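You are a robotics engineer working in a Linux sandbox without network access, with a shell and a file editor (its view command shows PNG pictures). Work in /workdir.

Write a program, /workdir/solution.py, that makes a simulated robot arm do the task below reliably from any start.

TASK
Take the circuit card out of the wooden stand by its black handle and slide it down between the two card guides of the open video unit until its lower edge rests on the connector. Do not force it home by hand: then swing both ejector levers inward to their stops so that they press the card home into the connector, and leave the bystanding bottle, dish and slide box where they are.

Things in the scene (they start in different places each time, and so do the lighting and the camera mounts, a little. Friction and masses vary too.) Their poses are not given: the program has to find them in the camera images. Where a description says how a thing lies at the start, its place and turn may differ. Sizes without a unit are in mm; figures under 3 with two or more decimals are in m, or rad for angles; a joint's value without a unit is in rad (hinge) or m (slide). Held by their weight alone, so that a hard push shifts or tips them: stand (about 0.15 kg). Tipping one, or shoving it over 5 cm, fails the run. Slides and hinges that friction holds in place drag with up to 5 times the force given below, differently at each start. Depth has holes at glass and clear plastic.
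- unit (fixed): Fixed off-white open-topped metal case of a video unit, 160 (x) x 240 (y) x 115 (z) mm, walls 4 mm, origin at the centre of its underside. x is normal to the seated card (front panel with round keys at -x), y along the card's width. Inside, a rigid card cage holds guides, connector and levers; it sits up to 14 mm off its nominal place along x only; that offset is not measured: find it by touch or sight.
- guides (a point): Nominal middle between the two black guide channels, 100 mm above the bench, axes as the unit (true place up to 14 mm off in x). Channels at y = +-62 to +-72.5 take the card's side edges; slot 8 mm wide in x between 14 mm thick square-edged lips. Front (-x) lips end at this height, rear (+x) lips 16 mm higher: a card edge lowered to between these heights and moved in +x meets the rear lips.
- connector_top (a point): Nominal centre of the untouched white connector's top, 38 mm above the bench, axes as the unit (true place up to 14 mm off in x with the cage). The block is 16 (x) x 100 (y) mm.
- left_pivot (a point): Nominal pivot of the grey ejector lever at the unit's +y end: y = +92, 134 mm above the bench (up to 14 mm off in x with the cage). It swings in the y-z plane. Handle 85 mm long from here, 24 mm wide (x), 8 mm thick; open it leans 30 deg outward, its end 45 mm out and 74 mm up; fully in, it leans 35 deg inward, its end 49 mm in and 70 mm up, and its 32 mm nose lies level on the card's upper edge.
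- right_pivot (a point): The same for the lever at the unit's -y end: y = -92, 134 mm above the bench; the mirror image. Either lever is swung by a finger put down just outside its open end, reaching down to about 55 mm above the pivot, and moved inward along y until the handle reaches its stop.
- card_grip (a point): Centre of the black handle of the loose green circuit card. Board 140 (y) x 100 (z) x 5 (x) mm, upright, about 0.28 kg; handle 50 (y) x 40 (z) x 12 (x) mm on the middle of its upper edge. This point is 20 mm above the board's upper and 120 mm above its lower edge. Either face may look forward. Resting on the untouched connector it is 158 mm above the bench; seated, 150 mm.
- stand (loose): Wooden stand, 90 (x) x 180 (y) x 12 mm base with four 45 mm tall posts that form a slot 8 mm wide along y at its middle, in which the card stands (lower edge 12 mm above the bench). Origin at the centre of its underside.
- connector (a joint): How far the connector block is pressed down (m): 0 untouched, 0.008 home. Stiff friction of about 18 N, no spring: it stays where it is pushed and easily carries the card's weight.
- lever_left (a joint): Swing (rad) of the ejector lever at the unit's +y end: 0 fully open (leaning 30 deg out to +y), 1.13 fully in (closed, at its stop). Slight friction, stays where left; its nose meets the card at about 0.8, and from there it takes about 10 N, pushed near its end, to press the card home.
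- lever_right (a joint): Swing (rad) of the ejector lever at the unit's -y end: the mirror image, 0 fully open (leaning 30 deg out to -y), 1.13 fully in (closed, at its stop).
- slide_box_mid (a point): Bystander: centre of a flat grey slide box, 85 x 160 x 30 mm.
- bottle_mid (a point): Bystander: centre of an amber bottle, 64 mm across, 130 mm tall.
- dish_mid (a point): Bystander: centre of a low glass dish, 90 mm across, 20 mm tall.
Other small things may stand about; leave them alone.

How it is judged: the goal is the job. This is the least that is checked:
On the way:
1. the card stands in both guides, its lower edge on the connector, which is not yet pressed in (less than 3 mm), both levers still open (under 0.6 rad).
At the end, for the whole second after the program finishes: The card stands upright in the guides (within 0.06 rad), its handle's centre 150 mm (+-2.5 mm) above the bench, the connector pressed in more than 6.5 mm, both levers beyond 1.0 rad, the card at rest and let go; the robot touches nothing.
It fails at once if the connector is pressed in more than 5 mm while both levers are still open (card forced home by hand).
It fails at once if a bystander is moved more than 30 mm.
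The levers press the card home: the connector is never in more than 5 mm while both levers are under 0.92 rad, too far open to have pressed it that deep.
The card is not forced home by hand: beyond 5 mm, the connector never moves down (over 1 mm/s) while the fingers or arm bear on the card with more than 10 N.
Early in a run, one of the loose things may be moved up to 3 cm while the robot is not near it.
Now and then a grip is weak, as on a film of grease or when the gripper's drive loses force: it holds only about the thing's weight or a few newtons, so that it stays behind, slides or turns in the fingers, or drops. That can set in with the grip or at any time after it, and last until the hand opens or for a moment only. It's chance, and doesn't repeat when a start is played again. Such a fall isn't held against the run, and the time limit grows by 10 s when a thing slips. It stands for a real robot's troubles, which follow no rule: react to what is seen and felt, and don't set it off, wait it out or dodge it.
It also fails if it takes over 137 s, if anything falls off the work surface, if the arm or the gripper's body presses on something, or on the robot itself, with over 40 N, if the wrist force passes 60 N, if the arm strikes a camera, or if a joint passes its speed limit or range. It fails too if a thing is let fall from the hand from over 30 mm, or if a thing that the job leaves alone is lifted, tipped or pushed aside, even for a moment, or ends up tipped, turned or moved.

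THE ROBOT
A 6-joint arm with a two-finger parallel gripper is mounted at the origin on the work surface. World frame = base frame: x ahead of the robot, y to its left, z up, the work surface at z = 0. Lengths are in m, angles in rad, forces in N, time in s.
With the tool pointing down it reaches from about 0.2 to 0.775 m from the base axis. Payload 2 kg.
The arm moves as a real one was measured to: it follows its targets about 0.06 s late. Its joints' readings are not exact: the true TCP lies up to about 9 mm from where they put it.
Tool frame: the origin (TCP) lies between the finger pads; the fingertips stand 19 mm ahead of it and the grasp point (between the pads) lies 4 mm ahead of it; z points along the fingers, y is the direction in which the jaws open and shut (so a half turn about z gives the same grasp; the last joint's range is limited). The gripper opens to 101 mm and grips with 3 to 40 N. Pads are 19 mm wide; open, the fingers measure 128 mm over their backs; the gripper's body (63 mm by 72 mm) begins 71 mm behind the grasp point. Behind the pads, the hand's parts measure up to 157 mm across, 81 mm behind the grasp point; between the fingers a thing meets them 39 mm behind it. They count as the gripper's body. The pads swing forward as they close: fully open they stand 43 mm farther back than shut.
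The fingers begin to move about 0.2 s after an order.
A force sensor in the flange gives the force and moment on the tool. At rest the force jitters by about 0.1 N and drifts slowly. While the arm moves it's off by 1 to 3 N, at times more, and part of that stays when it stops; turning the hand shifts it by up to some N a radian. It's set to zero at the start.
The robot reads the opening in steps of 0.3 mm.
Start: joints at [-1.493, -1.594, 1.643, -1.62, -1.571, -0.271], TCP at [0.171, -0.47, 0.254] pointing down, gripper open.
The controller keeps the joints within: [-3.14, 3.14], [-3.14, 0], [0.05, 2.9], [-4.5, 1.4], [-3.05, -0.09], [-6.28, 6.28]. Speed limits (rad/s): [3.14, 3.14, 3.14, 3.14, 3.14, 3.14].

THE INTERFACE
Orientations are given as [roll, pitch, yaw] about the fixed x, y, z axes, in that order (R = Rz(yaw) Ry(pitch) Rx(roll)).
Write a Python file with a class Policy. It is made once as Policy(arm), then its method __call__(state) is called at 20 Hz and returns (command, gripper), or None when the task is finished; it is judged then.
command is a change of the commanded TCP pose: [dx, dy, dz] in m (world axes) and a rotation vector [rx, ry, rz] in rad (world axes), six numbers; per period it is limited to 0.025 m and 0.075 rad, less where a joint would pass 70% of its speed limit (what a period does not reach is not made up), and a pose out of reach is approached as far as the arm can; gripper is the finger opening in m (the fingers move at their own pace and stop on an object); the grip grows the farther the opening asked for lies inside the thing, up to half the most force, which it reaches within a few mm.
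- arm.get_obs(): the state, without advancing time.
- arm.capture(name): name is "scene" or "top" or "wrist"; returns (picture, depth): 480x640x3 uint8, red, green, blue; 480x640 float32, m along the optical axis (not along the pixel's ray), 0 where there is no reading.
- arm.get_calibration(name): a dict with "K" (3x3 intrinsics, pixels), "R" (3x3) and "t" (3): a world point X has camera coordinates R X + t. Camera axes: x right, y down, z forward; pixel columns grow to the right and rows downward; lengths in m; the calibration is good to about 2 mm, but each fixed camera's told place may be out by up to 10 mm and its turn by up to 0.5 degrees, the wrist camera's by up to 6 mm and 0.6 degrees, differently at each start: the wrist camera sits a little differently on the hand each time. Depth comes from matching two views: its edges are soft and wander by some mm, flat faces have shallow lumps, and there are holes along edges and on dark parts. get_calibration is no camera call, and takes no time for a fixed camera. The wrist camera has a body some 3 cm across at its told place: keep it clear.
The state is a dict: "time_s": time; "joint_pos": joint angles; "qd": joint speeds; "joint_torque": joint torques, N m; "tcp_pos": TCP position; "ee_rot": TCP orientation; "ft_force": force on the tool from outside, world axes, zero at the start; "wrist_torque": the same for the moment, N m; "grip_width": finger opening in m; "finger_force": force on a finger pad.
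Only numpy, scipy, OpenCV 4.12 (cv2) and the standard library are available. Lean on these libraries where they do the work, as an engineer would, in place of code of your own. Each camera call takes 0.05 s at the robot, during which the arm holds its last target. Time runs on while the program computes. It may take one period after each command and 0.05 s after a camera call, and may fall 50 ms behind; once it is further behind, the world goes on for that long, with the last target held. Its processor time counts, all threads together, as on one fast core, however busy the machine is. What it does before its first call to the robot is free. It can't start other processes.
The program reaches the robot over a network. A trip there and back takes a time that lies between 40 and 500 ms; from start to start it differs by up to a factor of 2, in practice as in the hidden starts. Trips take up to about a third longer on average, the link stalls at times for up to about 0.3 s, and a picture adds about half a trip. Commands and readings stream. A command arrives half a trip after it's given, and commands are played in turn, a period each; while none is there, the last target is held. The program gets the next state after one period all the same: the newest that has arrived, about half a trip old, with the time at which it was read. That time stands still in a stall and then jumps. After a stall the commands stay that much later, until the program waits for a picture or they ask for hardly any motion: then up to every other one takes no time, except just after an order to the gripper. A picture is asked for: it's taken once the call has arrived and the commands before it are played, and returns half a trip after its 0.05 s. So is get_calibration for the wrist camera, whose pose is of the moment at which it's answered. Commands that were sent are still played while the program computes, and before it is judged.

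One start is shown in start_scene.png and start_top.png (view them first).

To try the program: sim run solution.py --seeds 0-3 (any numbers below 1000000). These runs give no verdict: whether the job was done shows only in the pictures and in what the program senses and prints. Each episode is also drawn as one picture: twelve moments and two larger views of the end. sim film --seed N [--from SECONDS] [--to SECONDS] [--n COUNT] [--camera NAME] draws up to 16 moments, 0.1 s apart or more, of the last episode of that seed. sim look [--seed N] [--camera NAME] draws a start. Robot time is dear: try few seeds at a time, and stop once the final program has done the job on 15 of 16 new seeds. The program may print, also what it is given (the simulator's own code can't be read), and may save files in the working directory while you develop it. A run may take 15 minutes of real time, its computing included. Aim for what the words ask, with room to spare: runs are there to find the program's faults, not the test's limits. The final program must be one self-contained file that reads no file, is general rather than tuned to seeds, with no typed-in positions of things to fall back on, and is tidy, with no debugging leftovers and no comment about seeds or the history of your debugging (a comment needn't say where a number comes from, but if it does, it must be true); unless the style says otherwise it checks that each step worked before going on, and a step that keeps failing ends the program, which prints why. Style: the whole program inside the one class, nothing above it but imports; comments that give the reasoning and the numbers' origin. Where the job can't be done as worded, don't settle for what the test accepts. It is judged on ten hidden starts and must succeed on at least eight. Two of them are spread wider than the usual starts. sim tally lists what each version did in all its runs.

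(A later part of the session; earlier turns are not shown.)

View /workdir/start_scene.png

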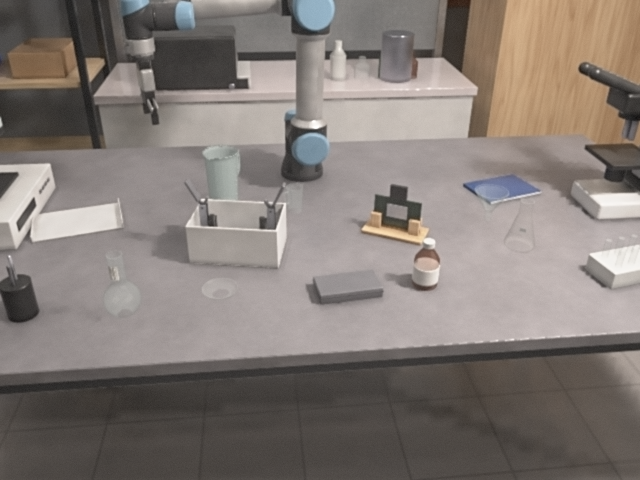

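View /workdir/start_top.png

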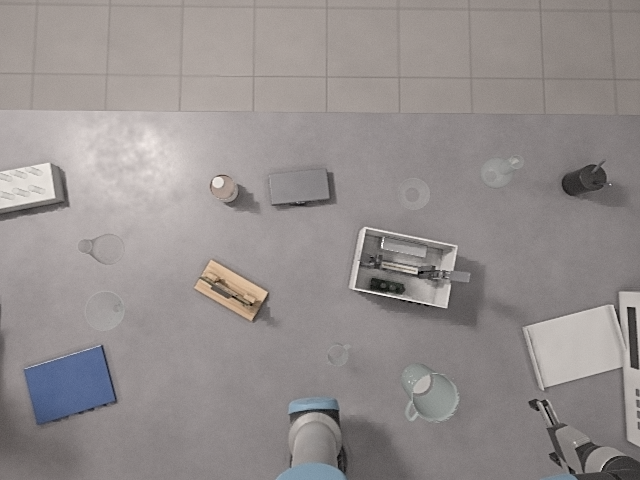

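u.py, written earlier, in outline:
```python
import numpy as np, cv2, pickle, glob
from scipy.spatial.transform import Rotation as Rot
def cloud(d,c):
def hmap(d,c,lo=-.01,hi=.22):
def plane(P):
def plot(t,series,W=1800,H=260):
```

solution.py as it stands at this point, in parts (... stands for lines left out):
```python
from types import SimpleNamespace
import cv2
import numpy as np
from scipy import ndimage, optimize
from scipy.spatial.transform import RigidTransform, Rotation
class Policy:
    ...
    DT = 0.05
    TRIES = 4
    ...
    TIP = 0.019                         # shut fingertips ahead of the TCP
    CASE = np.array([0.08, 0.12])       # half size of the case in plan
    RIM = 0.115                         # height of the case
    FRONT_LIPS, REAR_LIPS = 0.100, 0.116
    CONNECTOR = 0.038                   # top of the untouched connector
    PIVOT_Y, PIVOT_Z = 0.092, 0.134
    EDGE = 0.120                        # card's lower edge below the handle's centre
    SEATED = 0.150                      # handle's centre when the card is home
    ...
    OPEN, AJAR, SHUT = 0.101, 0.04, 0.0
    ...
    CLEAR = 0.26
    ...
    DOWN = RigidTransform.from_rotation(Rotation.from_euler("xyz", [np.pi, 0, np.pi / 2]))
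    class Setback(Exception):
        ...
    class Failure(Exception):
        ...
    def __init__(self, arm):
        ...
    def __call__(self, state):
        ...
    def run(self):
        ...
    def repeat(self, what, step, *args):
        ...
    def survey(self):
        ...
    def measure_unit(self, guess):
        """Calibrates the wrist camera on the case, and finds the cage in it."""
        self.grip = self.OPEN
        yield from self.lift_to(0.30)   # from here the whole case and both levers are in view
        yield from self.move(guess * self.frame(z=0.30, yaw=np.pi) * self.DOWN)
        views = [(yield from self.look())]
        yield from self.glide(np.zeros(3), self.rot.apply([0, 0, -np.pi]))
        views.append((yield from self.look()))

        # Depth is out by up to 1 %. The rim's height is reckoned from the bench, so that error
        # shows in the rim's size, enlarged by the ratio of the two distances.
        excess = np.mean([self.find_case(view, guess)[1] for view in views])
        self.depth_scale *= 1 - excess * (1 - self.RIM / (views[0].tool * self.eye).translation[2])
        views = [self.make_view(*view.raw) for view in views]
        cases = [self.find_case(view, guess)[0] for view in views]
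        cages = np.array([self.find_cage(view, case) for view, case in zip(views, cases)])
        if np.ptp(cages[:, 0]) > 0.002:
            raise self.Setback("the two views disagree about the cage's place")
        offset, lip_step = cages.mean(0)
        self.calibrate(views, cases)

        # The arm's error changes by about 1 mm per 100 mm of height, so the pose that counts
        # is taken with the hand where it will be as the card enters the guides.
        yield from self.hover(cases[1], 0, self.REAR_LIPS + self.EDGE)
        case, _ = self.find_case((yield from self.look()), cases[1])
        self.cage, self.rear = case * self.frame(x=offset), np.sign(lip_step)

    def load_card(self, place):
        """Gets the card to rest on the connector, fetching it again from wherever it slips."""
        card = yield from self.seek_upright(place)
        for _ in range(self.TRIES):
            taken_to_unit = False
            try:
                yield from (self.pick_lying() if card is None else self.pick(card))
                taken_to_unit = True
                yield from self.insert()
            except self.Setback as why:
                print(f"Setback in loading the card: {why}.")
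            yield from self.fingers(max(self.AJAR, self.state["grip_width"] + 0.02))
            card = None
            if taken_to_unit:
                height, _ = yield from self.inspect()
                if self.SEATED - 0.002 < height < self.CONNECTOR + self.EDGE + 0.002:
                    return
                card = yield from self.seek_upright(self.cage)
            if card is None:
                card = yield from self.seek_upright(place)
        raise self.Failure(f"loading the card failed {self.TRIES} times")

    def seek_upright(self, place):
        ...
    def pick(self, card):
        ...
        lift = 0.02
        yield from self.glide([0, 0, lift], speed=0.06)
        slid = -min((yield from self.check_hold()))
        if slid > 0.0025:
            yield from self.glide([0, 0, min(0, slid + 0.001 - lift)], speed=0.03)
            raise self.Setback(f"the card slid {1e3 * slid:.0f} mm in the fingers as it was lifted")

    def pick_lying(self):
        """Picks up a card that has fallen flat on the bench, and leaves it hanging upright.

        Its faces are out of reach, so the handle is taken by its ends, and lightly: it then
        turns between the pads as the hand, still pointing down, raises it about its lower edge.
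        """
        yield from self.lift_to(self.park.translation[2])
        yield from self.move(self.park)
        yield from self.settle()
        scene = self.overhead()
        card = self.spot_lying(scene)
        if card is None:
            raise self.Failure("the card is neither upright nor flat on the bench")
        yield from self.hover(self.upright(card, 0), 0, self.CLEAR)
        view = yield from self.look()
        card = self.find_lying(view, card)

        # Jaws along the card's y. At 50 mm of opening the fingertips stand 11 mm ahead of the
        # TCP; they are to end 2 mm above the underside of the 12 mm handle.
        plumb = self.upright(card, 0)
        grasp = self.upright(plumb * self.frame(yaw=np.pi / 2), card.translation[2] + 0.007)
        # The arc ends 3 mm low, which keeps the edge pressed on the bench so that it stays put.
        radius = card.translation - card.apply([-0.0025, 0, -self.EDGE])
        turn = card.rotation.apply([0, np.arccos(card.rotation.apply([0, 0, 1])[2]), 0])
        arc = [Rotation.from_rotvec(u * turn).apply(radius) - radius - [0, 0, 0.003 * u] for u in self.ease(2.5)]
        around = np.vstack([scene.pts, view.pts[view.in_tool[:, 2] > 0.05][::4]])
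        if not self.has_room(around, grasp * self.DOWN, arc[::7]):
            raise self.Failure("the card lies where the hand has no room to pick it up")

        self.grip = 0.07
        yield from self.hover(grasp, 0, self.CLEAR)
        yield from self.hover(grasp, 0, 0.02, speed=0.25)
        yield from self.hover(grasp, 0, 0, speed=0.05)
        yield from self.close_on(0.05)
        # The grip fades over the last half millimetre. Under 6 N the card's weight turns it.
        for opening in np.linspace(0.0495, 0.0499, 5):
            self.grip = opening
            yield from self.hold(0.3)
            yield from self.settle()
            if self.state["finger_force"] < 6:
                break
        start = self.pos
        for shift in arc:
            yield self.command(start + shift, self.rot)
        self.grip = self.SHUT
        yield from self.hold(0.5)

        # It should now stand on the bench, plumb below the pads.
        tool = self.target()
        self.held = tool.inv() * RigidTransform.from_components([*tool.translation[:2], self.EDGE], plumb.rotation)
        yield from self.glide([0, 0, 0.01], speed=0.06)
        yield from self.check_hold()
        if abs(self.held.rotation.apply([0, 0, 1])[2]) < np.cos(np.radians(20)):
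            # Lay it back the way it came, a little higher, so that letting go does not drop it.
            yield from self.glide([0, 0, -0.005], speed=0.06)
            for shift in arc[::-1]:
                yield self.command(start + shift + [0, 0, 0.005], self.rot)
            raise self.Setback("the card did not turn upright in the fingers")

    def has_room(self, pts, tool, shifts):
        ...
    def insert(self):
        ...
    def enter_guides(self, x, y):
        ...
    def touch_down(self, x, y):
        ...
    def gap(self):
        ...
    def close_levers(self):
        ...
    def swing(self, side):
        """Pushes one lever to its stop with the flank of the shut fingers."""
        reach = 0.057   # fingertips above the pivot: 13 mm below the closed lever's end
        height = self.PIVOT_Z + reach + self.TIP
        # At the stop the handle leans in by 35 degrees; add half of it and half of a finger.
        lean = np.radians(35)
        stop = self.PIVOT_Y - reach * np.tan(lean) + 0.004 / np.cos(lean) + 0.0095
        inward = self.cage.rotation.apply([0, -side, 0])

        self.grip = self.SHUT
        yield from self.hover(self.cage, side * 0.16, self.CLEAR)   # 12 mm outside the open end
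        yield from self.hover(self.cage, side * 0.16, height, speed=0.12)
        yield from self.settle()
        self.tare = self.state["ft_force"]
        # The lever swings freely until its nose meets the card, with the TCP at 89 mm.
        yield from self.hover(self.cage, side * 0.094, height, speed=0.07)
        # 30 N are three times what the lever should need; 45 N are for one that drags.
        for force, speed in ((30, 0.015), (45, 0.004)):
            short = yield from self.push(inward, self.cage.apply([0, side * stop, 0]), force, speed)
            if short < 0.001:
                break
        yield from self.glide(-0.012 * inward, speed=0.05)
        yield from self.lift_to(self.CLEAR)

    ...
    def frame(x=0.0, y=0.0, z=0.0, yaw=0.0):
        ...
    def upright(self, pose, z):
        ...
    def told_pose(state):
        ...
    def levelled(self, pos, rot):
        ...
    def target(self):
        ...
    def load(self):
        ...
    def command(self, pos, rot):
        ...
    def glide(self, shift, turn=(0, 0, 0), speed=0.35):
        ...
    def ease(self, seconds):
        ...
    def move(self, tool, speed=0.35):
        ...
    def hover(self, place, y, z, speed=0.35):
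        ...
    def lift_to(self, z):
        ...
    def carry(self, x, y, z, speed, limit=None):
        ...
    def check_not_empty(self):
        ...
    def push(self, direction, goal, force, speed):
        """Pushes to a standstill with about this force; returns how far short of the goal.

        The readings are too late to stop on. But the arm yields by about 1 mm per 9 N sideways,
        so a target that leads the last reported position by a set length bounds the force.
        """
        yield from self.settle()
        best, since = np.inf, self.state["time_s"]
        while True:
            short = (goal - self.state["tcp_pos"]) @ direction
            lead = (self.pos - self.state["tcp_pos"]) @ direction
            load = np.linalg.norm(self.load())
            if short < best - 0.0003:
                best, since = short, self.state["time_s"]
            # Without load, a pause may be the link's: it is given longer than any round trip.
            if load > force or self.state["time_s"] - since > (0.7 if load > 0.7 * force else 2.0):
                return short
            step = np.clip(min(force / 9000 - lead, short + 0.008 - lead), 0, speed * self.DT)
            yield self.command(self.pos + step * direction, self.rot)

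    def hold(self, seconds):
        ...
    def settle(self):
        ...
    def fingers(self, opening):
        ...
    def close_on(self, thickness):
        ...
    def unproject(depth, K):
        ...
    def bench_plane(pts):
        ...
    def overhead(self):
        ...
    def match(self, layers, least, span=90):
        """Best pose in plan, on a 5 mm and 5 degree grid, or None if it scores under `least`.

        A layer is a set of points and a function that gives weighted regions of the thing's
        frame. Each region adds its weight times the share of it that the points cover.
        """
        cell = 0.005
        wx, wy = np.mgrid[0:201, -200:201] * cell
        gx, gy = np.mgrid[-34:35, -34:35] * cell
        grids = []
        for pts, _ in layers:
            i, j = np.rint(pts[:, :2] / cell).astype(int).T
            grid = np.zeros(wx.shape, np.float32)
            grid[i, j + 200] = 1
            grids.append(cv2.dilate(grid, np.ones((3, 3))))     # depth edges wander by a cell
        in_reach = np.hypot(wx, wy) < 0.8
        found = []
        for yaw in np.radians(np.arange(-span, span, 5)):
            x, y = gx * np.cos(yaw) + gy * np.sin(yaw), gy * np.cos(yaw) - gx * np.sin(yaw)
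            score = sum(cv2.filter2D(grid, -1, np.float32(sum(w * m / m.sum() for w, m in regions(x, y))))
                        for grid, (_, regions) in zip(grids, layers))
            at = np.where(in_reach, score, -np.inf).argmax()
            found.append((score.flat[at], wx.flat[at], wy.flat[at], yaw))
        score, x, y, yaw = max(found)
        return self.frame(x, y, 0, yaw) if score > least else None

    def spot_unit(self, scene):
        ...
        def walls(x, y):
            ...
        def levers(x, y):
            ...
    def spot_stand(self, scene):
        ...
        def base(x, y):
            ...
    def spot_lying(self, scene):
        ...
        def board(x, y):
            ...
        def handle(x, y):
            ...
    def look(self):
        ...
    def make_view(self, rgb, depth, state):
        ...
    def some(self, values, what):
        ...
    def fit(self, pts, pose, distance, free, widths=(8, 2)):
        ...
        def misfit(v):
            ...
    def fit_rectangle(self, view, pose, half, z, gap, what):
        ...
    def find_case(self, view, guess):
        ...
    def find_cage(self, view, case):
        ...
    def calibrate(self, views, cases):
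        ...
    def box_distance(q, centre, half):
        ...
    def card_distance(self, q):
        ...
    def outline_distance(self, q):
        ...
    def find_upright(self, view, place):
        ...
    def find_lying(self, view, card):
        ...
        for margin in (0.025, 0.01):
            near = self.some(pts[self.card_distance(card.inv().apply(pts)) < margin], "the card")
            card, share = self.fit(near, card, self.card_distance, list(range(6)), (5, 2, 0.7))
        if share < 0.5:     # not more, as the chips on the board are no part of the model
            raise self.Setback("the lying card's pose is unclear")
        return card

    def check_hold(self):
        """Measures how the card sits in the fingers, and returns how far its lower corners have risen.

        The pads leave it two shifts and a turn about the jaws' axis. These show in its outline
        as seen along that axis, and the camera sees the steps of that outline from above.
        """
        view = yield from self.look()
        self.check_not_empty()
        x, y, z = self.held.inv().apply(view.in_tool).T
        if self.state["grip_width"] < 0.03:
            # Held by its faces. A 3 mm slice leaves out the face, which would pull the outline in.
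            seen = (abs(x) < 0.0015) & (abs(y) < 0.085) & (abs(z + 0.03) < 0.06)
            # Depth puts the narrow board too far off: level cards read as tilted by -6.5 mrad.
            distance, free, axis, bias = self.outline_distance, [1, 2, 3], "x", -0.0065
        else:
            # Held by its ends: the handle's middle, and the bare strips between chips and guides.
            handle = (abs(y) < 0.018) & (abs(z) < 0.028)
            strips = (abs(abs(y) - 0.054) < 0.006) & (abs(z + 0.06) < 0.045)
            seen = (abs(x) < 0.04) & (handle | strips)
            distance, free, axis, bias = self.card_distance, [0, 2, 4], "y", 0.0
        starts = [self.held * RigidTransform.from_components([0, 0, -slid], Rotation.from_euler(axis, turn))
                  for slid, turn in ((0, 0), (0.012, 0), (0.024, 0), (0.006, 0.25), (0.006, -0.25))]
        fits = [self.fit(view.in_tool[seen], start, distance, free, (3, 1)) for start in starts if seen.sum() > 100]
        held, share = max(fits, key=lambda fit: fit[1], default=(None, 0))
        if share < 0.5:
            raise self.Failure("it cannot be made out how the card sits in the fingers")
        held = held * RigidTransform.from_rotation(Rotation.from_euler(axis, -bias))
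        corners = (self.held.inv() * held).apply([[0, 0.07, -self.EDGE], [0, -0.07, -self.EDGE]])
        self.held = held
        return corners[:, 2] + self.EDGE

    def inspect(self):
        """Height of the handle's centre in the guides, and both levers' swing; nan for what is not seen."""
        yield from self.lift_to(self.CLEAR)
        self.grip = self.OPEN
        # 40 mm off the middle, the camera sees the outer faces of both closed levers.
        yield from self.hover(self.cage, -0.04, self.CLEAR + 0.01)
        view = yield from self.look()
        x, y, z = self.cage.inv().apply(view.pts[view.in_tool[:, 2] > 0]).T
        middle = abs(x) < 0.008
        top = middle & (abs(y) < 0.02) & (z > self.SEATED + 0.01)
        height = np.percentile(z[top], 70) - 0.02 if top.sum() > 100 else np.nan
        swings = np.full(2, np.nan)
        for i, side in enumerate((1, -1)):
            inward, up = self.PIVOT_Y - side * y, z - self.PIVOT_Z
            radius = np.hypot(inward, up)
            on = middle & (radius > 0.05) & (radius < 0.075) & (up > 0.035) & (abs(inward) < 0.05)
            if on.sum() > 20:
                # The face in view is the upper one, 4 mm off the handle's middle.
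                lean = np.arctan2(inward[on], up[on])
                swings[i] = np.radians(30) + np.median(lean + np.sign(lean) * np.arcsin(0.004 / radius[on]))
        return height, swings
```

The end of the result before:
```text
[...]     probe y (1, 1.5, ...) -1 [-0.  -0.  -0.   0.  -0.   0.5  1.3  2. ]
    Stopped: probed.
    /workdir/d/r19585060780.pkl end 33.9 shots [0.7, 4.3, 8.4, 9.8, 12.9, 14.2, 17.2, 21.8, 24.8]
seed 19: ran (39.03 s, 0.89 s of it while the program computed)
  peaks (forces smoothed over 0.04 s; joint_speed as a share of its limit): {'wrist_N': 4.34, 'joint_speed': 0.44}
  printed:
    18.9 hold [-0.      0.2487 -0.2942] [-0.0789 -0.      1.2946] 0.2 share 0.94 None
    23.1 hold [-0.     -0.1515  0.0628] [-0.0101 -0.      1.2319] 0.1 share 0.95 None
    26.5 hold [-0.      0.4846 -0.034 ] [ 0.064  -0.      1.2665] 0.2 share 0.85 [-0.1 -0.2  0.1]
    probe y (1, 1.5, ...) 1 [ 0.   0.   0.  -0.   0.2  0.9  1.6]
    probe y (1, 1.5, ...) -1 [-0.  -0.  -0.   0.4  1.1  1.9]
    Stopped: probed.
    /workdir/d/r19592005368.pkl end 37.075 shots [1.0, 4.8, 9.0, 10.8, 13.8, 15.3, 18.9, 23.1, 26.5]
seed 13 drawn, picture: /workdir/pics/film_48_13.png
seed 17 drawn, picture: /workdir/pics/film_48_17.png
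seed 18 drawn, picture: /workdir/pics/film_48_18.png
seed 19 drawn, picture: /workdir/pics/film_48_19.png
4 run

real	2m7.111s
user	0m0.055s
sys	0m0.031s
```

```bash
cd /workdir; python3 - <<'E'
s=open('solution.py').read()
def rep(a,b):
    global s
    assert s.count(a)==1,a
    s=s.replace(a,b)
rep('''                yield from (self.pick_lying() if card is None else self.pick(card))
''','''                yield from (self.recover() if card is None else self.pick(card))
''')
rep('''            yield from self.fingers(max(self.AJAR, self.state["grip_width"] + 0.02))
''','''            yield from self.fingers(np.clip(self.state["grip_width"] + 0.02, self.AJAR, self.OPEN))
''')
rep('''    def pick_lying(self):
''','''    def recover(self):
        """Looks from above for a card that is not where it was expected, and picks it up."""
        yield from self.lift_to(self.park.translation[2])
        yield from self.move(self.park)
        yield from self.settle()
        scene = self.overhead()
        card = self.spot_lying(scene)
        if card is not None:
            return (yield from self.pick_lying(card, scene))
        stand = self.spot_stand(scene)
        if stand is not None:
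            card = yield from self.seek_upright(stand)
        if card is None:
            raise self.Failure("the card is neither in the stand, nor in the guides, nor flat on the bench")
        yield from self.pick(card)

    def pick_lying(self, card, scene):
''')
rep('''        """
        yield from self.lift_to(self.park.translation[2])
        yield from self.move(self.park)
        yield from self.settle()
        scene = self.overhead()
        card = self.spot_lying(scene)
        if card is None:
            raise self.Failure("the card is neither upright nor flat on the bench")
''','''        """
''')
rep("45 N are for one that drags.","38 N are for one that drags.")
rep("(45, 0.004)","(38, 0.005)")
rep("with the TCP at 89 mm.","with the TCP at about 90 mm.")
rep("Depth is out by up to 1 %. The rim's height is reckoned from the bench, so that error\n        # shows in the rim's size, enlarged by the ratio of the two distances.","Depth's scale can be out by over half a percent. The rim's height is reckoned from the\n        # bench, so that error shows in the rim's size, enlarged by the ratio of their distances.")
a=s.index('    def check_hold(');b=s.index('    def inspect(')
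s=s[:a]+'''    def check_hold(self):
        """Measures how the card sits in the fingers; returns how far its lower corners have risen."""
        for _ in range(self.TRIES):
            view = yield from self.look()
            self.check_not_empty()
            held = self.find_held(view)
            if held is not None:
                corners = (self.held.inv() * held).apply([[0, 0.07, -self.EDGE], [0, -0.07, -self.EDGE]])
                self.held = held
                return corners[:, 2] + self.EDGE
        raise self.Failure("it cannot be made out how the card sits in the fingers")

    def find_held(self, view):
        """The card's pose in the tool frame, or None.

        The pads leave it two shifts and a turn about the jaws' axis. These show in its outline
        as seen along that axis, and the camera sees the steps of that outline from above.
        """
        x, y, z = self.held.inv().apply(view.in_tool).T
        if self.state["grip_width"] < 0.03:
            # Held by its faces. A 3 mm slice leaves out the face, which would pull the outline in.
            seen = (abs(x) < 0.0015) & (abs(y) < 0.085) & (abs(z + 0.03) < 0.06)
            # The bias is measured: in this view, cards that are level read as tilted by that much.
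            distance, free, axis, bias = self.outline_distance, [1, 2, 3], "x", -0.0065
        else:
            # Held by its ends: the handle's middle, and the bare strips between chips and guides.
            handle = (abs(y) < 0.018) & (abs(z) < 0.028)
            strips = (abs(abs(y) - 0.054) < 0.006) & (abs(z + 0.06) < 0.045)
            seen = (abs(x) < 0.04) & (handle | strips)
            distance, free, axis, bias = self.card_distance, [0, 2, 4], "y", 0.0
        if seen.sum() < 100:
            return None

        def moved(pose, slid, turn):
            return pose * RigidTransform.from_components([0, 0, -slid], Rotation.from_euler(axis, turn))

        # Several starts, as the card may have slid by most of the handle's height, or turned.
        fits = [self.fit(view.in_tool[seen], moved(self.held, *start), distance, free, (3, 1))
                for start in ((0, 0), (0.012, 0), (0.024, 0), (0.006, 0.25), (0.006, -0.25))]
        held, share = max(fits, key=lambda fit: fit[1])
        return moved(held, 0, -bias) if share > 0.5 else None

'''+s[b:]
open('solution.py','w').write(s)
E
sed -n 1,345p solution.py; awk 'length>120{print FILENAME": "FNR}' solution.py; wc -l solution.py
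```

```text
from types import SimpleNamespace

import cv2
import numpy as np
from scipy import ndimage, optimize
from scipy.spatial.transform import RigidTransform, Rotation


class Policy:
    """Loads the circuit card into the video unit and presses it home with the two levers.

    The guides leave the card 1.5 mm of play across and 2.5 mm along its width, while arm and
    cameras are each out by several times that. So the overhead camera only says where to look.
    The wrist camera is calibrated on the unit, and then measures the unit and the card in the
    hand alike, so that what is left of its error cancels.

    The job is a generator that yields one command per period. Poses are in a "levelled" world:
    the arm's own, with tilt and height corrected by the bench as last seen from the wrist.
    Frames: the case and the cage have the unit's axes and their origin on the bench; the card
    has its origin in the handle's centre, x normal to the board and z towards the handle's top.
    """

    DT = 0.05
    TRIES = 4

    # From the task's description.
    TIP = 0.019                         # shut fingertips ahead of the TCP
    CASE = np.array([0.08, 0.12])       # half size of the case in plan
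    RIM = 0.115                         # height of the case
    FRONT_LIPS, REAR_LIPS = 0.100, 0.116
    CONNECTOR = 0.038                   # top of the untouched connector
    PIVOT_Y, PIVOT_Z = 0.092, 0.134
    EDGE = 0.120                        # card's lower edge below the handle's centre
    SEATED = 0.150                      # handle's centre when the card is home

    # Finger openings. AJAR leaves 14 mm on either side of the 12 mm handle.
    OPEN, AJAR, SHUT = 0.101, 0.04, 0.0
    # An upright lever reaches 219 mm; with the TCP here, shut fingertips pass 22 mm above it.
    CLEAR = 0.26
    # Tool pointing down in a frame, jaws along that frame's x, camera towards its +y.
    DOWN = RigidTransform.from_rotation(Rotation.from_euler("xyz", [np.pi, 0, np.pi / 2]))

    class Setback(Exception):
        """A step did not work, but may be tried again."""

    class Failure(Exception):
        """The job cannot go on."""

    def __init__(self, arm):
        self.arm = arm
        self.state = None
        self.pos = self.rot = None      # commanded TCP pose, as the arm reckons it
        self.grip = self.OPEN
        self.tilt, self.rise = Rotation.identity(), 0.0     # arm's world -> levelled world
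        self.K = self.eye = None        # wrist camera: intrinsics, and pose in the tool frame
        self.depth_scale = 1.0
        self.park = None                # where the arm is out of the overhead camera's way
        self.cage = None                # middle of the guides, on the bench
        self.rear = None                # +1 or -1: the side of the cage with the higher lips
        self.held = None                # card's pose in the tool frame
        self.tare = None                # force reading with nothing touched
        self.steps = self.run()

    def __call__(self, state):
        self.state = state
        try:
            return next(self.steps), self.grip
        except StopIteration:
            print("Done: the card is home and both levers are at their stops.")
        except self.Failure as why:
            print(f"Stopped: {why}.")
        return None

    # ---------------------------------------------------------------- the job

    def run(self):
        self.pos, self.rot = self.told_pose(self.state)
        self.park = self.frame(self.pos[0], self.pos[1], self.CLEAR + 0.1) * self.DOWN
        cal = self.arm.get_calibration("wrist")
        self.K = cal["K"]
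        world_to_camera = RigidTransform.from_components(cal["t"], Rotation.from_matrix(cal["R"]))
        self.eye = (world_to_camera * self.target()).inv()

        unit, stand = yield from self.repeat("finding unit and stand", self.survey)
        yield from self.repeat("measuring the unit", self.measure_unit, unit)
        yield from self.load_card(stand)
        yield from self.repeat("closing the levers", self.close_levers)

    def repeat(self, what, step, *args):
        for _ in range(self.TRIES):
            try:
                return (yield from step(*args))
            except self.Setback as why:
                print(f"Setback in {what}: {why}.")
        raise self.Failure(f"{what} failed {self.TRIES} times")

    def survey(self):
        """Rough poses of unit and stand, good to some 15 mm and 10 degrees."""
        yield from self.hold(self.DT)
        scene = self.overhead()
        unit, stand = self.spot_unit(scene), self.spot_stand(scene)
        if unit is None or stand is None:
            raise self.Setback(f"no {'unit' if unit is None else 'stand'} seen from above")
        return unit, stand

    def measure_unit(self, guess):
        """Calibrates the wrist camera on the case, and finds the cage in it."""
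        self.grip = self.OPEN
        yield from self.lift_to(0.30)   # from here the whole case and both levers are in view
        yield from self.move(guess * self.frame(z=0.30, yaw=np.pi) * self.DOWN)
        views = [(yield from self.look())]
        yield from self.glide(np.zeros(3), self.rot.apply([0, 0, -np.pi]))
        views.append((yield from self.look()))

        # Depth's scale can be out by over half a percent. The rim's height is reckoned from the
        # bench, so that error shows in the rim's size, enlarged by the ratio of their distances.
        excess = np.mean([self.find_case(view, guess)[1] for view in views])
        self.depth_scale *= 1 - excess * (1 - self.RIM / (views[0].tool * self.eye).translation[2])
        views = [self.make_view(*view.raw) for view in views]
        cases = [self.find_case(view, guess)[0] for view in views]
        cages = np.array([self.find_cage(view, case) for view, case in zip(views, cases)])
        if np.ptp(cages[:, 0]) > 0.002:
            raise self.Setback("the two views disagree about the cage's place")
        offset, lip_step = cages.mean(0)
        self.calibrate(views, cases)

        # The arm's error changes by about 1 mm per 100 mm of height, so the pose that counts
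        # is taken with the hand where it will be as the card enters the guides.
        yield from self.hover(cases[1], 0, self.REAR_LIPS + self.EDGE)
        case, _ = self.find_case((yield from self.look()), cases[1])
        self.cage, self.rear = case * self.frame(x=offset), np.sign(lip_step)

    def load_card(self, place):
        """Gets the card to rest on the connector, fetching it again from wherever it slips."""
        card = yield from self.seek_upright(place)
        for _ in range(self.TRIES):
            taken_to_unit = False
            try:
                yield from (self.recover() if card is None else self.pick(card))
                taken_to_unit = True
                yield from self.insert()
            except self.Setback as why:
                print(f"Setback in loading the card: {why}.")
            yield from self.fingers(np.clip(self.state["grip_width"] + 0.02, self.AJAR, self.OPEN))
            card = None
            if taken_to_unit:
                height, _ = yield from self.inspect()
                if self.SEATED - 0.002 < height < self.CONNECTOR + self.EDGE + 0.002:
                    return
                card = yield from self.seek_upright(self.cage)
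            if card is None:
                card = yield from self.seek_upright(place)
        raise self.Failure(f"loading the card failed {self.TRIES} times")

    def seek_upright(self, place):
        """Pose of a card that stands at about this place, from two looks; None without one."""
        self.grip = self.OPEN
        yield from self.lift_to(self.CLEAR)
        yield from self.hover(self.upright(place, 0), 0, self.CLEAR)
        card = self.find_upright((yield from self.look()), place)
        if card is None:
            return None
        yield from self.hover(card, 0, 0.05)
        return self.find_upright((yield from self.look()), card)

    def pick(self, card):
        self.grip = self.AJAR
        yield from self.hold(0.3)
        # The fingertips end 2 mm above the board, with the pads on most of the handle's height.
        yield from self.hover(card, 0, 0.001, speed=0.1)
        self.held = self.target().inv() * card
        yield from self.close_on(0.012)
        # The hold is checked at 20 mm, when the card is still between the stand's 45 mm posts.
        lift = 0.02
        yield from self.glide([0, 0, lift], speed=0.06)
        slid = -min((yield from self.check_hold()))
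        if slid > 0.0025:
            yield from self.glide([0, 0, min(0, slid + 0.001 - lift)], speed=0.03)
            raise self.Setback(f"the card slid {1e3 * slid:.0f} mm in the fingers as it was lifted")

    def recover(self):
        """Looks from above for a card that is not where it was expected, and picks it up."""
        yield from self.lift_to(self.park.translation[2])
        yield from self.move(self.park)
        yield from self.settle()
        scene = self.overhead()
        card = self.spot_lying(scene)
        if card is not None:
            return (yield from self.pick_lying(card, scene))
        stand = self.spot_stand(scene)
        if stand is not None:
            card = yield from self.seek_upright(stand)
        if card is None:
            raise self.Failure("the card is neither in the stand, nor in the guides, nor flat on the bench")
        yield from self.pick(card)

    def pick_lying(self, card, scene):
        """Picks up a card that has fallen flat on the bench, and leaves it hanging upright.

        Its faces are out of reach, so the handle is taken by its ends, and lightly: it then
        turns between the pads as the hand, still pointing down, raises it about its lower edge.
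        """
        yield from self.hover(self.upright(card, 0), 0, self.CLEAR)
        view = yield from self.look()
        card = self.find_lying(view, card)

        # Jaws along the card's y. At 50 mm of opening the fingertips stand 11 mm ahead of the
        # TCP; they are to end 2 mm above the underside of the 12 mm handle.
        plumb = self.upright(card, 0)
        grasp = self.upright(plumb * self.frame(yaw=np.pi / 2), card.translation[2] + 0.007)
        # The arc ends 3 mm low, which keeps the edge pressed on the bench so that it stays put.
        radius = card.translation - card.apply([-0.0025, 0, -self.EDGE])
        turn = card.rotation.apply([0, np.arccos(card.rotation.apply([0, 0, 1])[2]), 0])
        arc = [Rotation.from_rotvec(u * turn).apply(radius) - radius - [0, 0, 0.003 * u] for u in self.ease(2.5)]
        around = np.vstack([scene.pts, view.pts[view.in_tool[:, 2] > 0.05][::4]])
        if not self.has_room(around, grasp * self.DOWN, arc[::7]):
            raise self.Failure("the card lies where the hand has no room to pick it up")

        self.grip = 0.07
        yield from self.hover(grasp, 0, self.CLEAR)
        yield from self.hover(grasp, 0, 0.02, speed=0.25)
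        yield from self.hover(grasp, 0, 0, speed=0.05)
        yield from self.close_on(0.05)
        # The grip fades over the last half millimetre. Under 6 N the card's weight turns it.
        for opening in np.linspace(0.0495, 0.0499, 5):
            self.grip = opening
            yield from self.hold(0.3)
            yield from self.settle()
            if self.state["finger_force"] < 6:
                break
        start = self.pos
        for shift in arc:
            yield self.command(start + shift, self.rot)
        self.grip = self.SHUT
        yield from self.hold(0.5)

        # It should now stand on the bench, plumb below the pads.
        tool = self.target()
        self.held = tool.inv() * RigidTransform.from_components([*tool.translation[:2], self.EDGE], plumb.rotation)
        yield from self.glide([0, 0, 0.01], speed=0.06)
        yield from self.check_hold()
        if abs(self.held.rotation.apply([0, 0, 1])[2]) < np.cos(np.radians(20)):
            # Lay it back the way it came, a little higher, so that letting go does not drop it.
            yield from self.glide([0, 0, -0.005], speed=0.06)
            for shift in arc[::-1]:
                yield self.command(start + shift + [0, 0, 0.005], self.rot)
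            raise self.Setback("the card did not turn upright in the fingers")

    def has_room(self, pts, tool, shifts):
        """Whether the hand, and all above it, misses the points at each shift from this pose."""
        # Fingers and their links, body, and camera, as boxes with about 10 mm to spare.
        parts = [([0, 0, -0.2], [0.02, 0.06, 0.215]), ([0, 0, -0.24], [0.04, 0.08, 0.2]),
                 (self.eye.translation - [0, 0, 0.1], [0.035, 0.035, 0.135])]
        pts = tool.inv().apply(pts[pts[:, 2] > 0.022])      # lower ones are the bench and the card
        return all(np.sum(self.box_distance(pts - tool.rotation.inv().apply(shift), *part) < 0) < 10
                   for shift in shifts for part in parts)

    def insert(self):
        over_levers = self.CLEAR - self.TIP
        yield from self.lift_to(over_levers + self.EDGE)
        yield from self.carry(0, 0, over_levers, 0.35)
        yield from self.carry(0, 0, 0.2, 0.2)       # 35 mm above the levers' noses
        # The first try is straight in. Later ones lean to the rear lips, which lead the card into
        # the slot, and search along y in steps of the 2.5 mm of play.
        for x, y in 1e-3 * np.array([(0.2, 0), (1.8, 0), (1.8, 2.5), (1.8, -2.5), (3.5, 0)]):
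            if (yield from self.enter_guides(x, y)) and (yield from self.touch_down(x, y)):
                return
            print("The card caught on its way down; trying again beside that spot.")
            yield from self.lift_to(self.REAR_LIPS + 0.015 + self.EDGE)
        raise self.Failure("the card does not go down the guides")

    def enter_guides(self, x, y):
        """Lowers the card into the guides at this point of the slot; returns whether it went in."""
        yield from self.check_hold()
        self.tare = self.state["ft_force"]
        # It passes the rear lips 2.5 mm to the front, with 4 mm of play, and then moves to them.
        # It goes only 2.5 mm past the front lips: a miss is plain by then, and as the arm yields
        # 1 mm per 12 N it costs some 30 N at most, however late the readings come.
        for point, speed in (((-0.0025, y, self.REAR_LIPS + 0.004), 0.12), ((-0.0025, y, self.REAR_LIPS - 0.005), 0.04),
                             ((x, y, self.FRONT_LIPS + 0.003), 0.04), ((x, y, self.FRONT_LIPS - 0.0025), 0.015)):
            if not (yield from self.carry(*point, speed, limit=10)):
                return False
        # A card that is caught by one corner, or weakly held, gives way in the fingers instead.
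        return max((yield from self.check_hold())) < 0.0012 and self.load()[2] < 4

    def touch_down(self, x, y):
        """Lowers the card until the connector carries it; returns whether it got there.

        Should the card slide in the fingers, it arrives early, and readings come too late to stop
        on. So the last 20 mm go in steps, waiting for each. Steps of 3 mm cannot press the
        connector more than 2 mm; the final ones of 0.5 mm add 6 N, and it takes 18 N to move.
        """
        if not (yield from self.carry(x, y, self.CONNECTOR + 0.02, 0.06, limit=10)):
            return False
        yield from self.check_hold()
        coarse, fine = np.arange(0.0165, 0.001, -0.003), np.arange(0.001, -0.0025, -0.0005)
        for gap in np.r_[coarse, fine]:
            if gap > self.gap():
                continue
            before = self.load()[2]
            yield from self.carry(x, y, self.CONNECTOR + gap, 0.03)
            yield from self.settle()
            # The hand is first relieved of the card's 2.7 N of weight.
            if self.load()[2] > max(3, before + 1.5):
                break
        yield from self.check_hold()
        return self.gap() < 0.002

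    def gap(self):
        """Height of the held card's lower edge above the untouched connector."""
        return (self.target() * self.held).apply([0, 0, -self.EDGE])[2] - self.CONNECTOR

    def close_levers(self):
        for side in (-1, 1):
            yield from self.swing(side)
        height, swings = yield from self.inspect()
        # The stops are at 1.13 rad; the camera reads a lever to about 0.03 rad.
        if not (abs(height - self.SEATED) < 0.0015 and np.all(swings > 1.07)):
            raise self.Setback(f"handle at {1e3 * height:.1f} mm, levers at {swings.round(2)} rad")

    def swing(self, side):
        """Pushes one lever to its stop with the flank of the shut fingers."""
        reach = 0.057   # fingertips above the pivot: 13 mm below the closed lever's end
        height = self.PIVOT_Z + reach + self.TIP
        # At the stop the handle leans in by 35 degrees; add half of it and half of a finger.
        lean = np.radians(35)
        stop = self.PIVOT_Y - reach * np.tan(lean) + 0.004 / np.cos(lean) + 0.0095
        inward = self.cage.rotation.apply([0, -side, 0])

        self.grip = self.SHUT
        yield from self.hover(self.cage, side * 0.16, self.CLEAR)   # 12 mm outside the open end
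        yield from self.hover(self.cage, side * 0.16, height, speed=0.12)
        yield from self.settle()
        self.tare = self.state["ft_force"]
        # The lever swings freely until its nose meets the card, with the TCP at about 90 mm.
        yield from self.hover(self.cage, side * 0.094, height, speed=0.07)
        # 30 N are three times what the lever should need; 38 N are for one that drags.
        for force, speed in ((30, 0.015), (38, 0.005)):
            short = yield from self.push(inward, self.cage.apply([0, side * stop, 0]), force, speed)
            if short < 0.001:
                break
        yield from self.glide(-0.012 * inward, speed=0.05)
        yield from self.lift_to(self.CLEAR)

    # ---------------------------------------------------------------- motion
787 solution.py
```

```bash
cd /workdir; python3 - <<'E'
s=open('solution.py').read()
def rep(a,b):
    global s
    assert s.count(a)==1,a
    s=s.replace(a,b)
rep('''        if not (yield from self.carry(x, y, self.CONNECTOR + 0.02, 0.06, limit=10)):
            return False
        yield from self.check_hold()
''','''        # At the first halt the fingertips are still above the handle of a card that has dropped.
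        for gap in (0.041, 0.02):
            if gap < self.gap():
                if not (yield from self.carry(x, y, self.CONNECTOR + gap, 0.06, limit=10)):
                    return False
                yield from self.check_hold()
''')
rep('''        for point, speed in (((-0.0025, y, self.REAR_LIPS + 0.004), 0.12), ((-0.0025, y, self.REAR_LIPS - 0.005), 0.04),
                             ((x, y, self.FRONT_LIPS + 0.003), 0.04), ((x, y, self.FRONT_LIPS - 0.0025), 0.015)):
            if not (yield from self.carry(*point, speed, limit=10)):
''','''        legs = [(-0.0025, self.REAR_LIPS + 0.004, 0.12), (-0.0025, self.REAR_LIPS - 0.005, 0.04),
                (x, self.FRONT_LIPS + 0.003, 0.04), (x, self.FRONT_LIPS - 0.0025, 0.015)]
        for across, z, speed in legs:
            if not (yield from self.carry(across, y, z, speed, limit=10)):
''')
rep("Rough poses of unit and stand, good to some 15 mm and 10 degrees.","Rough poses of unit and stand, enough to aim the wrist camera.")
open('solution.py','w').write(s)
t=open('fault.txt').read()
t=t.replace("[('off',-0.003,0),('off',0,0.004),('stand',),('guides',)]","[('off',0,0.004),('bench',),('guides',)]")
t=t.replace("'stand': self.pos[2] > 0.20,","'bench': np.hypot(*(self.pos-p0)[:2]) > 0.07,").replace("self.rise < 0.20","self.rise < 0.214")
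t+='''    def push(self, d, g, force, speed):
        return (yield from super().push(d, g, 8 if force == 30 and self._mode[0] == 'off' else force, speed))
'''
open('fault.txt','w').write(t)
E
rm -f d/tok*; cat solution.py trace.txt fault.txt wrap.txt > dev.py; time sim run dev.py --seeds 4,5,8 > o.txt; grep -v 'upright (' o.txt
```

```text
seed 4: ran (39.6 s, 1.19 s of it while the program computed)
  peaks (forces smoothed over 0.04 s; joint_speed as a share of its limit): {'wrist_N': 4.48, 'joint_speed': 0.44}
  printed:
    MODE ('bench',)
    20.9 hold [-0.     -0.109  -0.2302] [ 0.1491 -0.      1.2305] 0.1 share 0.94 None
    Setback in loading the card: the card left the fingers.
    26.4 inspect nan [   nan 0.0455]
    27.8 upright False 0.94
    31.0 upright False 0.94
    38.1 upright False 0.94
    Stopped: the card is neither in the stand, nor in the guides, nor flat on the bench.
    /workdir/d/r19822021727.pkl end 37.2667 shots [1.0, 6.1, 10.4, 12.1, 15.7, 17.4, 20.9, 26.4, 27.8, 31.0, 34.9, 38.1]
seed 5: ran (59.62 s, 0.89 s of it while the program computed)
  peaks (forces smoothed over 0.04 s; joint_speed as a share of its limit): {'wrist_N': 26.81, 'joint_speed': 0.44}
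  printed:
    MODE ('guides',)
    18.3 hold [ 0.      0.4629 -0.033 ] [0.575  0.     1.0331] 0.1 share 0.93 None
    22.9 hold [ 0.     -0.0494 -0.0561] [0.6428 0.     1.0893] 0.1 share 0.90 None
    26.1 hold [-0.      0.4564 -0.0781] [0.6984 0.     1.1682] 0.1 share 0.84 [0.7 0.3 1. ]
    Setback in loading the card: the card left the fingers.
    30.4 inspect 0.1565 [   nan 0.1079]
    42.7 push -0.0017 [ -1.6 -25.9  -5.7]
    55.5 push -0.0017 [ 1.4 25.3  3.1]
    58.1 inspect 0.1504 [1.1309 1.112 ]
    Done: the card is home and both levers are at their stops.
    /workdir/d/r19897699942.pkl end 57.5 shots [1.0, 4.0, 8.3, 9.9, 13.3, 14.8, 18.3, 22.9, 26.1, 27.5, 30.4, 58.1]
seed 8: stopped at 137.01 s: out of time (137.01 s, 1.64 s of it while the program computed)
  peaks (forces smoothed over 0.04 s; joint_speed as a share of its limit): {'wrist_N': 35.51, 'joint_speed': 0.44}
  printed:
    MODE ('off', 0, 0.004)
    21.5 hold [ 0.      0.2843 -0.337 ] [-0.225  0.     1.338] 0.2 share 0.94 None
    26.4 hold [-0.     -0.4252  0.0389] [-0.2693  0.      1.2999] 0.1 share 0.93 None
    29.7 hold [-0.      3.0342 -0.0074] [ 0.037 -0.     1.338] 1.4 share 0.88 [ 0.1 -2.6  8. ]
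    The card caught on its way down; trying again beside that spot.
    31.0 hold [-0.     -1.0436 -0.044 ] [-0.0233 -0.      1.3875] 0.9 share 0.93 [ 0.5  0.  -1.1]
    33.6 hold [0.     1.9923 0.1682] [-0.0789 -0.      1.2376] 1.9 share 0.89 [-1.  -3.7 12.3]
    The card caught on its way down; trying again beside that spot.
    35.0 hold [-0.     -0.6124 -0.0634] [ 0.1113 -0.      1.2975] 1.5 share 0.91 [-0.2  0.4 -0.3]
    37.6 hold [-0.      1.291   0.0962] [-0.0976  0.      1.2161] 2.2 share 0.84 [ -1.7 -11.9  20.6]
    The card caught on its way down; trying again beside that spot.
    39.0 hold [ 0.     -2.3779  0.0089] [-0.093   0.      1.2307] 1.1 share 0.91 [ 0.7 -1.1  0.8]
    41.7 hold [ 0.      0.9501 -0.0826] [-0.0128 -0.      1.3149] 1.5 share 0.87 [-1.   1.  -0.2]
    43.2 hold [-0.      0.0489 -0.0014] [ 0.1218 -0.      1.3128] 1.4 share 0.86 [-0.6  1.5  0.7]
    44.7 hold [-0.     -0.1972  0.0059] [-0.1406  0.      1.3136] 1.5 share 0.84 [-0.5  1.2  0.5]
    53.7 hold [-0.      0.6397  0.0306] [ 0.1228 -0.      1.2768] 1.7 share 0.80 [-1.7 -0.2  6.2]
    53.7 touch -0.0003 True [-1.7 -0.2  6.2]
    57.2 inspect 0.1580 [   nan 0.0158]
    64.0 push 0.0266 [ 1.2 -6.1 -4. ]
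    71.6 push 0.0018 [  2.9 -35.4   0.8]
    118.3 push -0.0018 [-0.7  6.7 -1.4]
    121.1 inspect 0.1504 [1.1587 1.0644]
    Setback in closing the levers: handle at 150.4 mm, levers at [1.16 1.06] rad.
    /workdir/d/r20114711223.pkl end 134.0667 shots [1.1, 6.5, 10.9, 12.7, 16.2, 17.9, 21.5, 26.4, 29.7, 31.0, 33.6, 35.0, 37.6, 39.0, 41.7, 43.2, 44.7, 53.7, 57.2, 121.1]
seed 4 drawn, picture: /workdir/pics/film_51_4.png
seed 5 drawn, picture: /workdir/pics/film_51_5.png
seed 8 drawn, picture: /workdir/pics/film_51_8.png
3 run

real	7m0.493s
user	0m0.075s
sys	0m0.039s
```

View /workdir/pics/film_51_4.png

```bash
cd /workdir; python3 - <<'E'
s=open('solution.py').read()
def rep(a,b):
    global s
    assert s.count(a)==1,a
    s=s.replace(a,b)
rep("            if short < best - 0.0003:\n","            if short < best - 0.001:    # a slower creep counts as a standstill\n")
rep('''            step = np.clip(min(force / 9000 - lead, short + 0.008 - lead), 0, speed * self.DT)
''','''            # If nothing stops the push, it ends 8 mm past the goal.
            step = np.clip(min(force / 9000, short + 0.008) - lead, 0, speed * self.DT)
''')
open('solution.py','w').write(s)
E
python3 - <<'E'
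import sys; sys.path.insert(0,'/workdir')
from u import *
src=open('/workdir/solution.py').read().replace('        return self.frame(x, y, 0, yaw) if score > least','        print("  %.2f"%score,np.array([x,y,yaw]))\n        return self.frame(x, y, 0, yaw) if score > least');ns={};exec(src,ns)
p=ns['Policy'](None)
cur=pickle.load(open('/workdir/d/r19822021727.pkl','rb'))['shots'][-2]
class A:
    def capture(s,n): return cur['rgb'],cur['depth']
    def get_calibration(s,n): return cur['cal']
p.arm=A();p.spot_lying(p.overhead())
cv2.imwrite('/workdir/m.png',cv2.resize(cur['rgb'][130:380,160:500,::-1],None,fx=3,fy=3))
E
```

View /workdir/m.png

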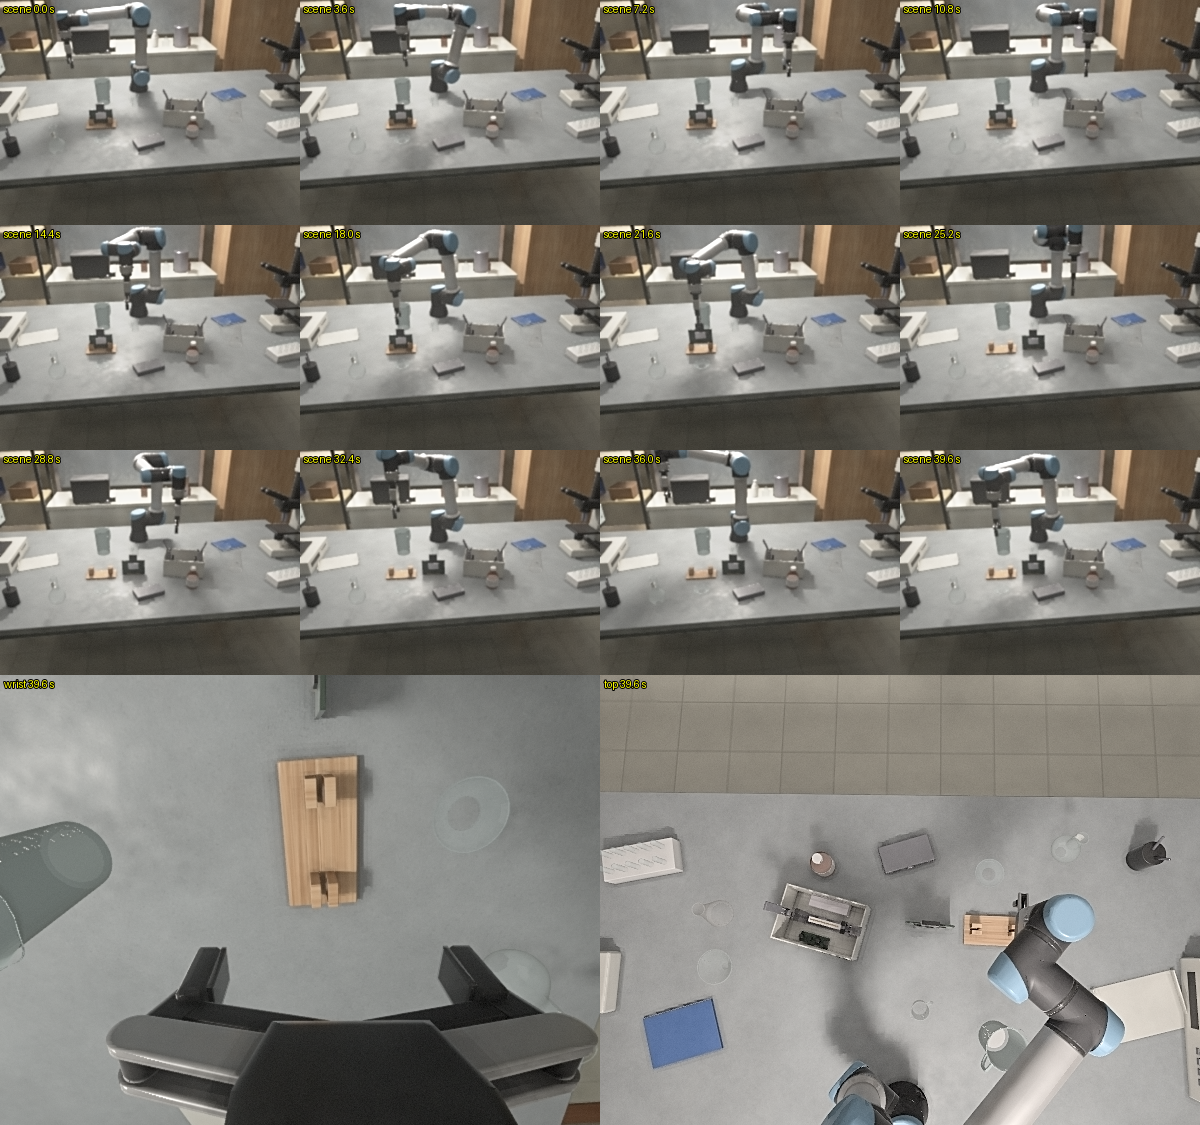

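```text
  0.43 [0.54  0.295 0.   ]
```

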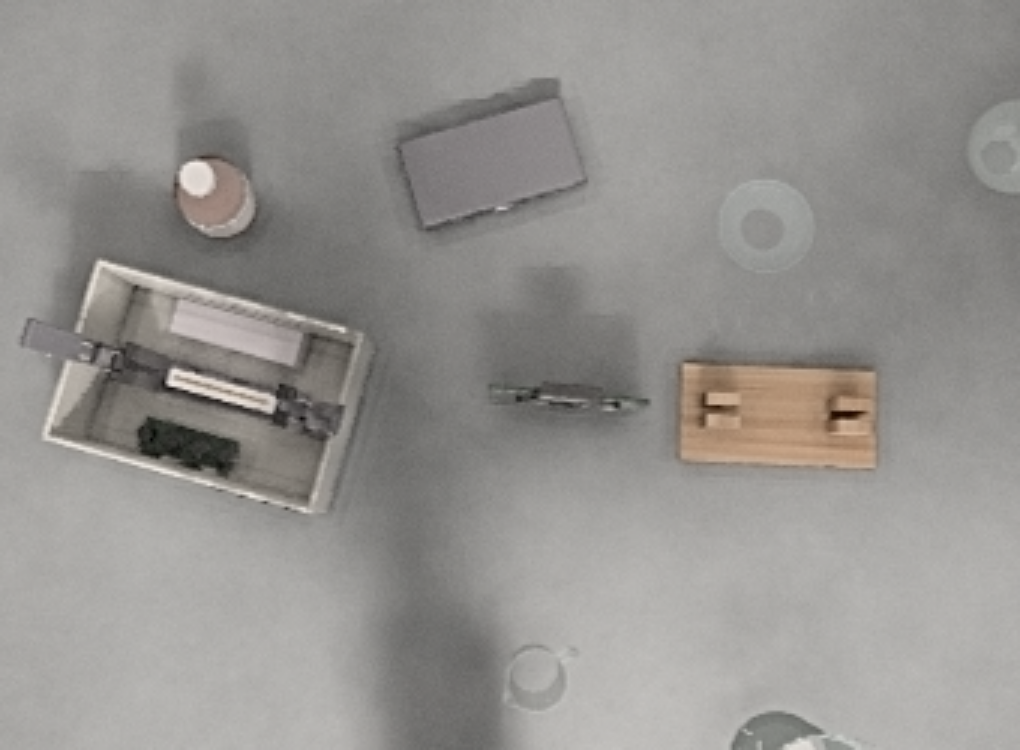

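```bash
cd /workdir; python3 - <<'E'
s=open('solution.py').read()
def rep(a,b):
    global s
    assert s.count(a)==1,a
    s=s.replace(a,b)
rep('''        stand = self.spot_stand(scene)
        if stand is not None:
            card = yield from self.seek_upright(stand)
        if card is None:
            raise self.Failure("the card is neither in the stand, nor in the guides, nor flat on the bench")
        yield from self.pick(card)
''','''        stand = self.spot_stand(scene)
        if stand is not None:
            # It may be in the stand, or have landed on its edge on the way to the unit. That is
            # hard to see from above, so the wrist camera looks, covering 120 mm at a time.
            way = self.cage.translation - stand.translation
            for u in np.arange(0, 1, 0.09 / np.linalg.norm(way)):
                card = yield from self.seek_upright(self.frame(*(u * way)) * stand)
                if card is not None:
                    return (yield from self.pick(card))
        raise self.Failure("the card is neither upright nor flat on the bench")
''')
open('solution.py','w').write(s)
t=open('fault.txt').read().replace("[('off',0,0.004),('bench',),('guides',)]","[('bench',)]")
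open('fault.txt','w').write(t)
E
cat solution.py trace.txt fault.txt wrap.txt > dev.py; time sim run dev.py --seeds 4,5,13 > o.txt; cat o.txt
```

```text
seed 4: ran (40.74 s, 1.28 s of it while the program computed)
  peaks (forces smoothed over 0.04 s; joint_speed as a share of its limit): {'wrist_N': 4.61, 'joint_speed': 0.49}
  printed:
    MODE ('bench',)
    15.7 upright (array([ 0.5247, -0.2691,  0.1319]), np.float64(-0.049)) 0.84
    17.4 upright (array([ 0.5254, -0.269 ,  0.1319]), np.float64(-0.044)) 0.90
    20.8 hold [ 0.     -0.7075 -0.0939] [-0.225   0.      1.0949] 0.2 share 0.94 None
    Setback in loading the card: the card left the fingers.
    26.4 inspect nan [   nan 0.0429]
    27.7 upright False 0.94
    30.9 upright False 0.94
    39.1 refit [0.6004 0.0847 0.0061] [-0.1179  0.9929 -0.0181] [0.993  0.1181 0.0064] 0.68
    Stopped: the card lies where the hand has no room to pick it up.
    /workdir/d/r20296055408.pkl end 38.375 shots [1.0, 6.2, 10.4, 12.1, 15.7, 17.4, 20.8, 26.4, 27.7, 30.9, 34.7, 39.1]
seed 5: ran (119.0 s, 2.84 s of it while the program computed)
  peaks (forces smoothed over 0.04 s; joint_speed as a share of its limit): {'wrist_N': 5.61, 'joint_speed': 0.53}
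  printed:
    MODE ('bench',)
    13.3 upright (array([0.4602, 0.1785, 0.132 ]), np.float64(-0.197)) 0.82
    14.9 upright (array([0.4607, 0.1787, 0.1318]), np.float64(-0.196)) 0.91
    18.3 hold [-0.      0.3485 -0.1339] [0.4444 0.     1.1339] 0.0 share 0.96 None
    Setback in loading the card: the card left the fingers.
    23.9 inspect nan [   nan 0.1068]
    25.2 upright False 0.96
    28.1 upright False 0.96
    37.0 refit [0.584  0.0062 0.009 ] [ 0.9856 -0.1664 -0.0284] [-0.1676 -0.9848 -0.0449] 0.62
    50.2 hold [-42.029    0.      12.0681] [-5.4623  0.     11.5346] 23.3 share 0.89 None
    Setback in loading the card: the card did not turn upright in the fingers.
    57.6 upright False 0.57
    66.7 refit [0.5823 0.0067 0.0092] [ 0.9828 -0.1825 -0.0283] [-0.1836 -0.982  -0.0447] 0.66
    80.3 hold [-40.7674  -0.      11.9921] [-5.9553  0.     11.4962] 22.9 share 0.86 None
    Setback in loading the card: the card did not turn upright in the fingers.
    87.7 upright False 0.52
    96.8 refit [0.5813 0.0065 0.0089] [ 0.9786 -0.2036 -0.0288] [-0.2048 -0.9777 -0.0461] 0.64
    110.0 hold [-40.7446  -0.      12.304 ] [-5.9148  0.     10.9014] 22.9 share 0.89 None
    Setback in loading the card: the card did not turn upright in the fingers.
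    117.4 upright False 0.58
    Stopped: loading the card failed 4 times.
    /workdir/d/r20587595686.pkl end 116.8333 shots [1.0, 4.0, 8.2, 9.9, 13.3, 14.9, 18.3, 23.9, 25.2, 28.1, 33.0, 37.0, 50.2, 57.6, 62.8, 66.7, 80.3, 87.7, 92.7, 96.8, 110.0, 117.4]
seed 13: ran (46.13 s, 1.31 s of it while the program computed)
  peaks (forces smoothed over 0.04 s; joint_speed as a share of its limit): {'wrist_N': 4.48, 'joint_speed': 0.44}
  printed:
    MODE ('bench',)
    13.1 upright (array([0.5466, 0.1145, 0.1317]), np.float64(-0.424)) 0.84
    14.8 upright (array([0.5472, 0.1144, 0.132 ]), np.float64(-0.456)) 0.90
    18.4 hold [ 0.      0.6509 -0.4509] [0.3381 0.     1.4513] 0.1 share 0.97 None
    Setback in loading the card: the card left the fingers.
    24.1 inspect nan [  nan 0.123]
    25.4 upright False 0.97
    28.2 upright False 0.97
    37.9 upright False 0.97
    39.4 upright False 0.97
    41.2 upright False 0.97
    42.8 upright False 0.58
    44.5 upright False 0.60
    Stopped: the card is neither upright nor flat on the bench.
    /workdir/d/r20319224566.pkl end 43.8833 shots [0.9, 4.1, 8.3, 10.1, 13.1, 14.8, 18.4, 24.1, 25.4, 28.2, 33.3, 37.9, 39.4, 41.2, 42.8, 44.5]
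seed 4 drawn, picture: /workdir/pics/film_54_4.png
seed 5 drawn, picture: /workdir/pics/film_54_5.png
seed 13 drawn, picture: /workdir/pics/film_54_13.png
3 run

real	7m14.325s
user	0m0.088s
sys	0m0.026s
```

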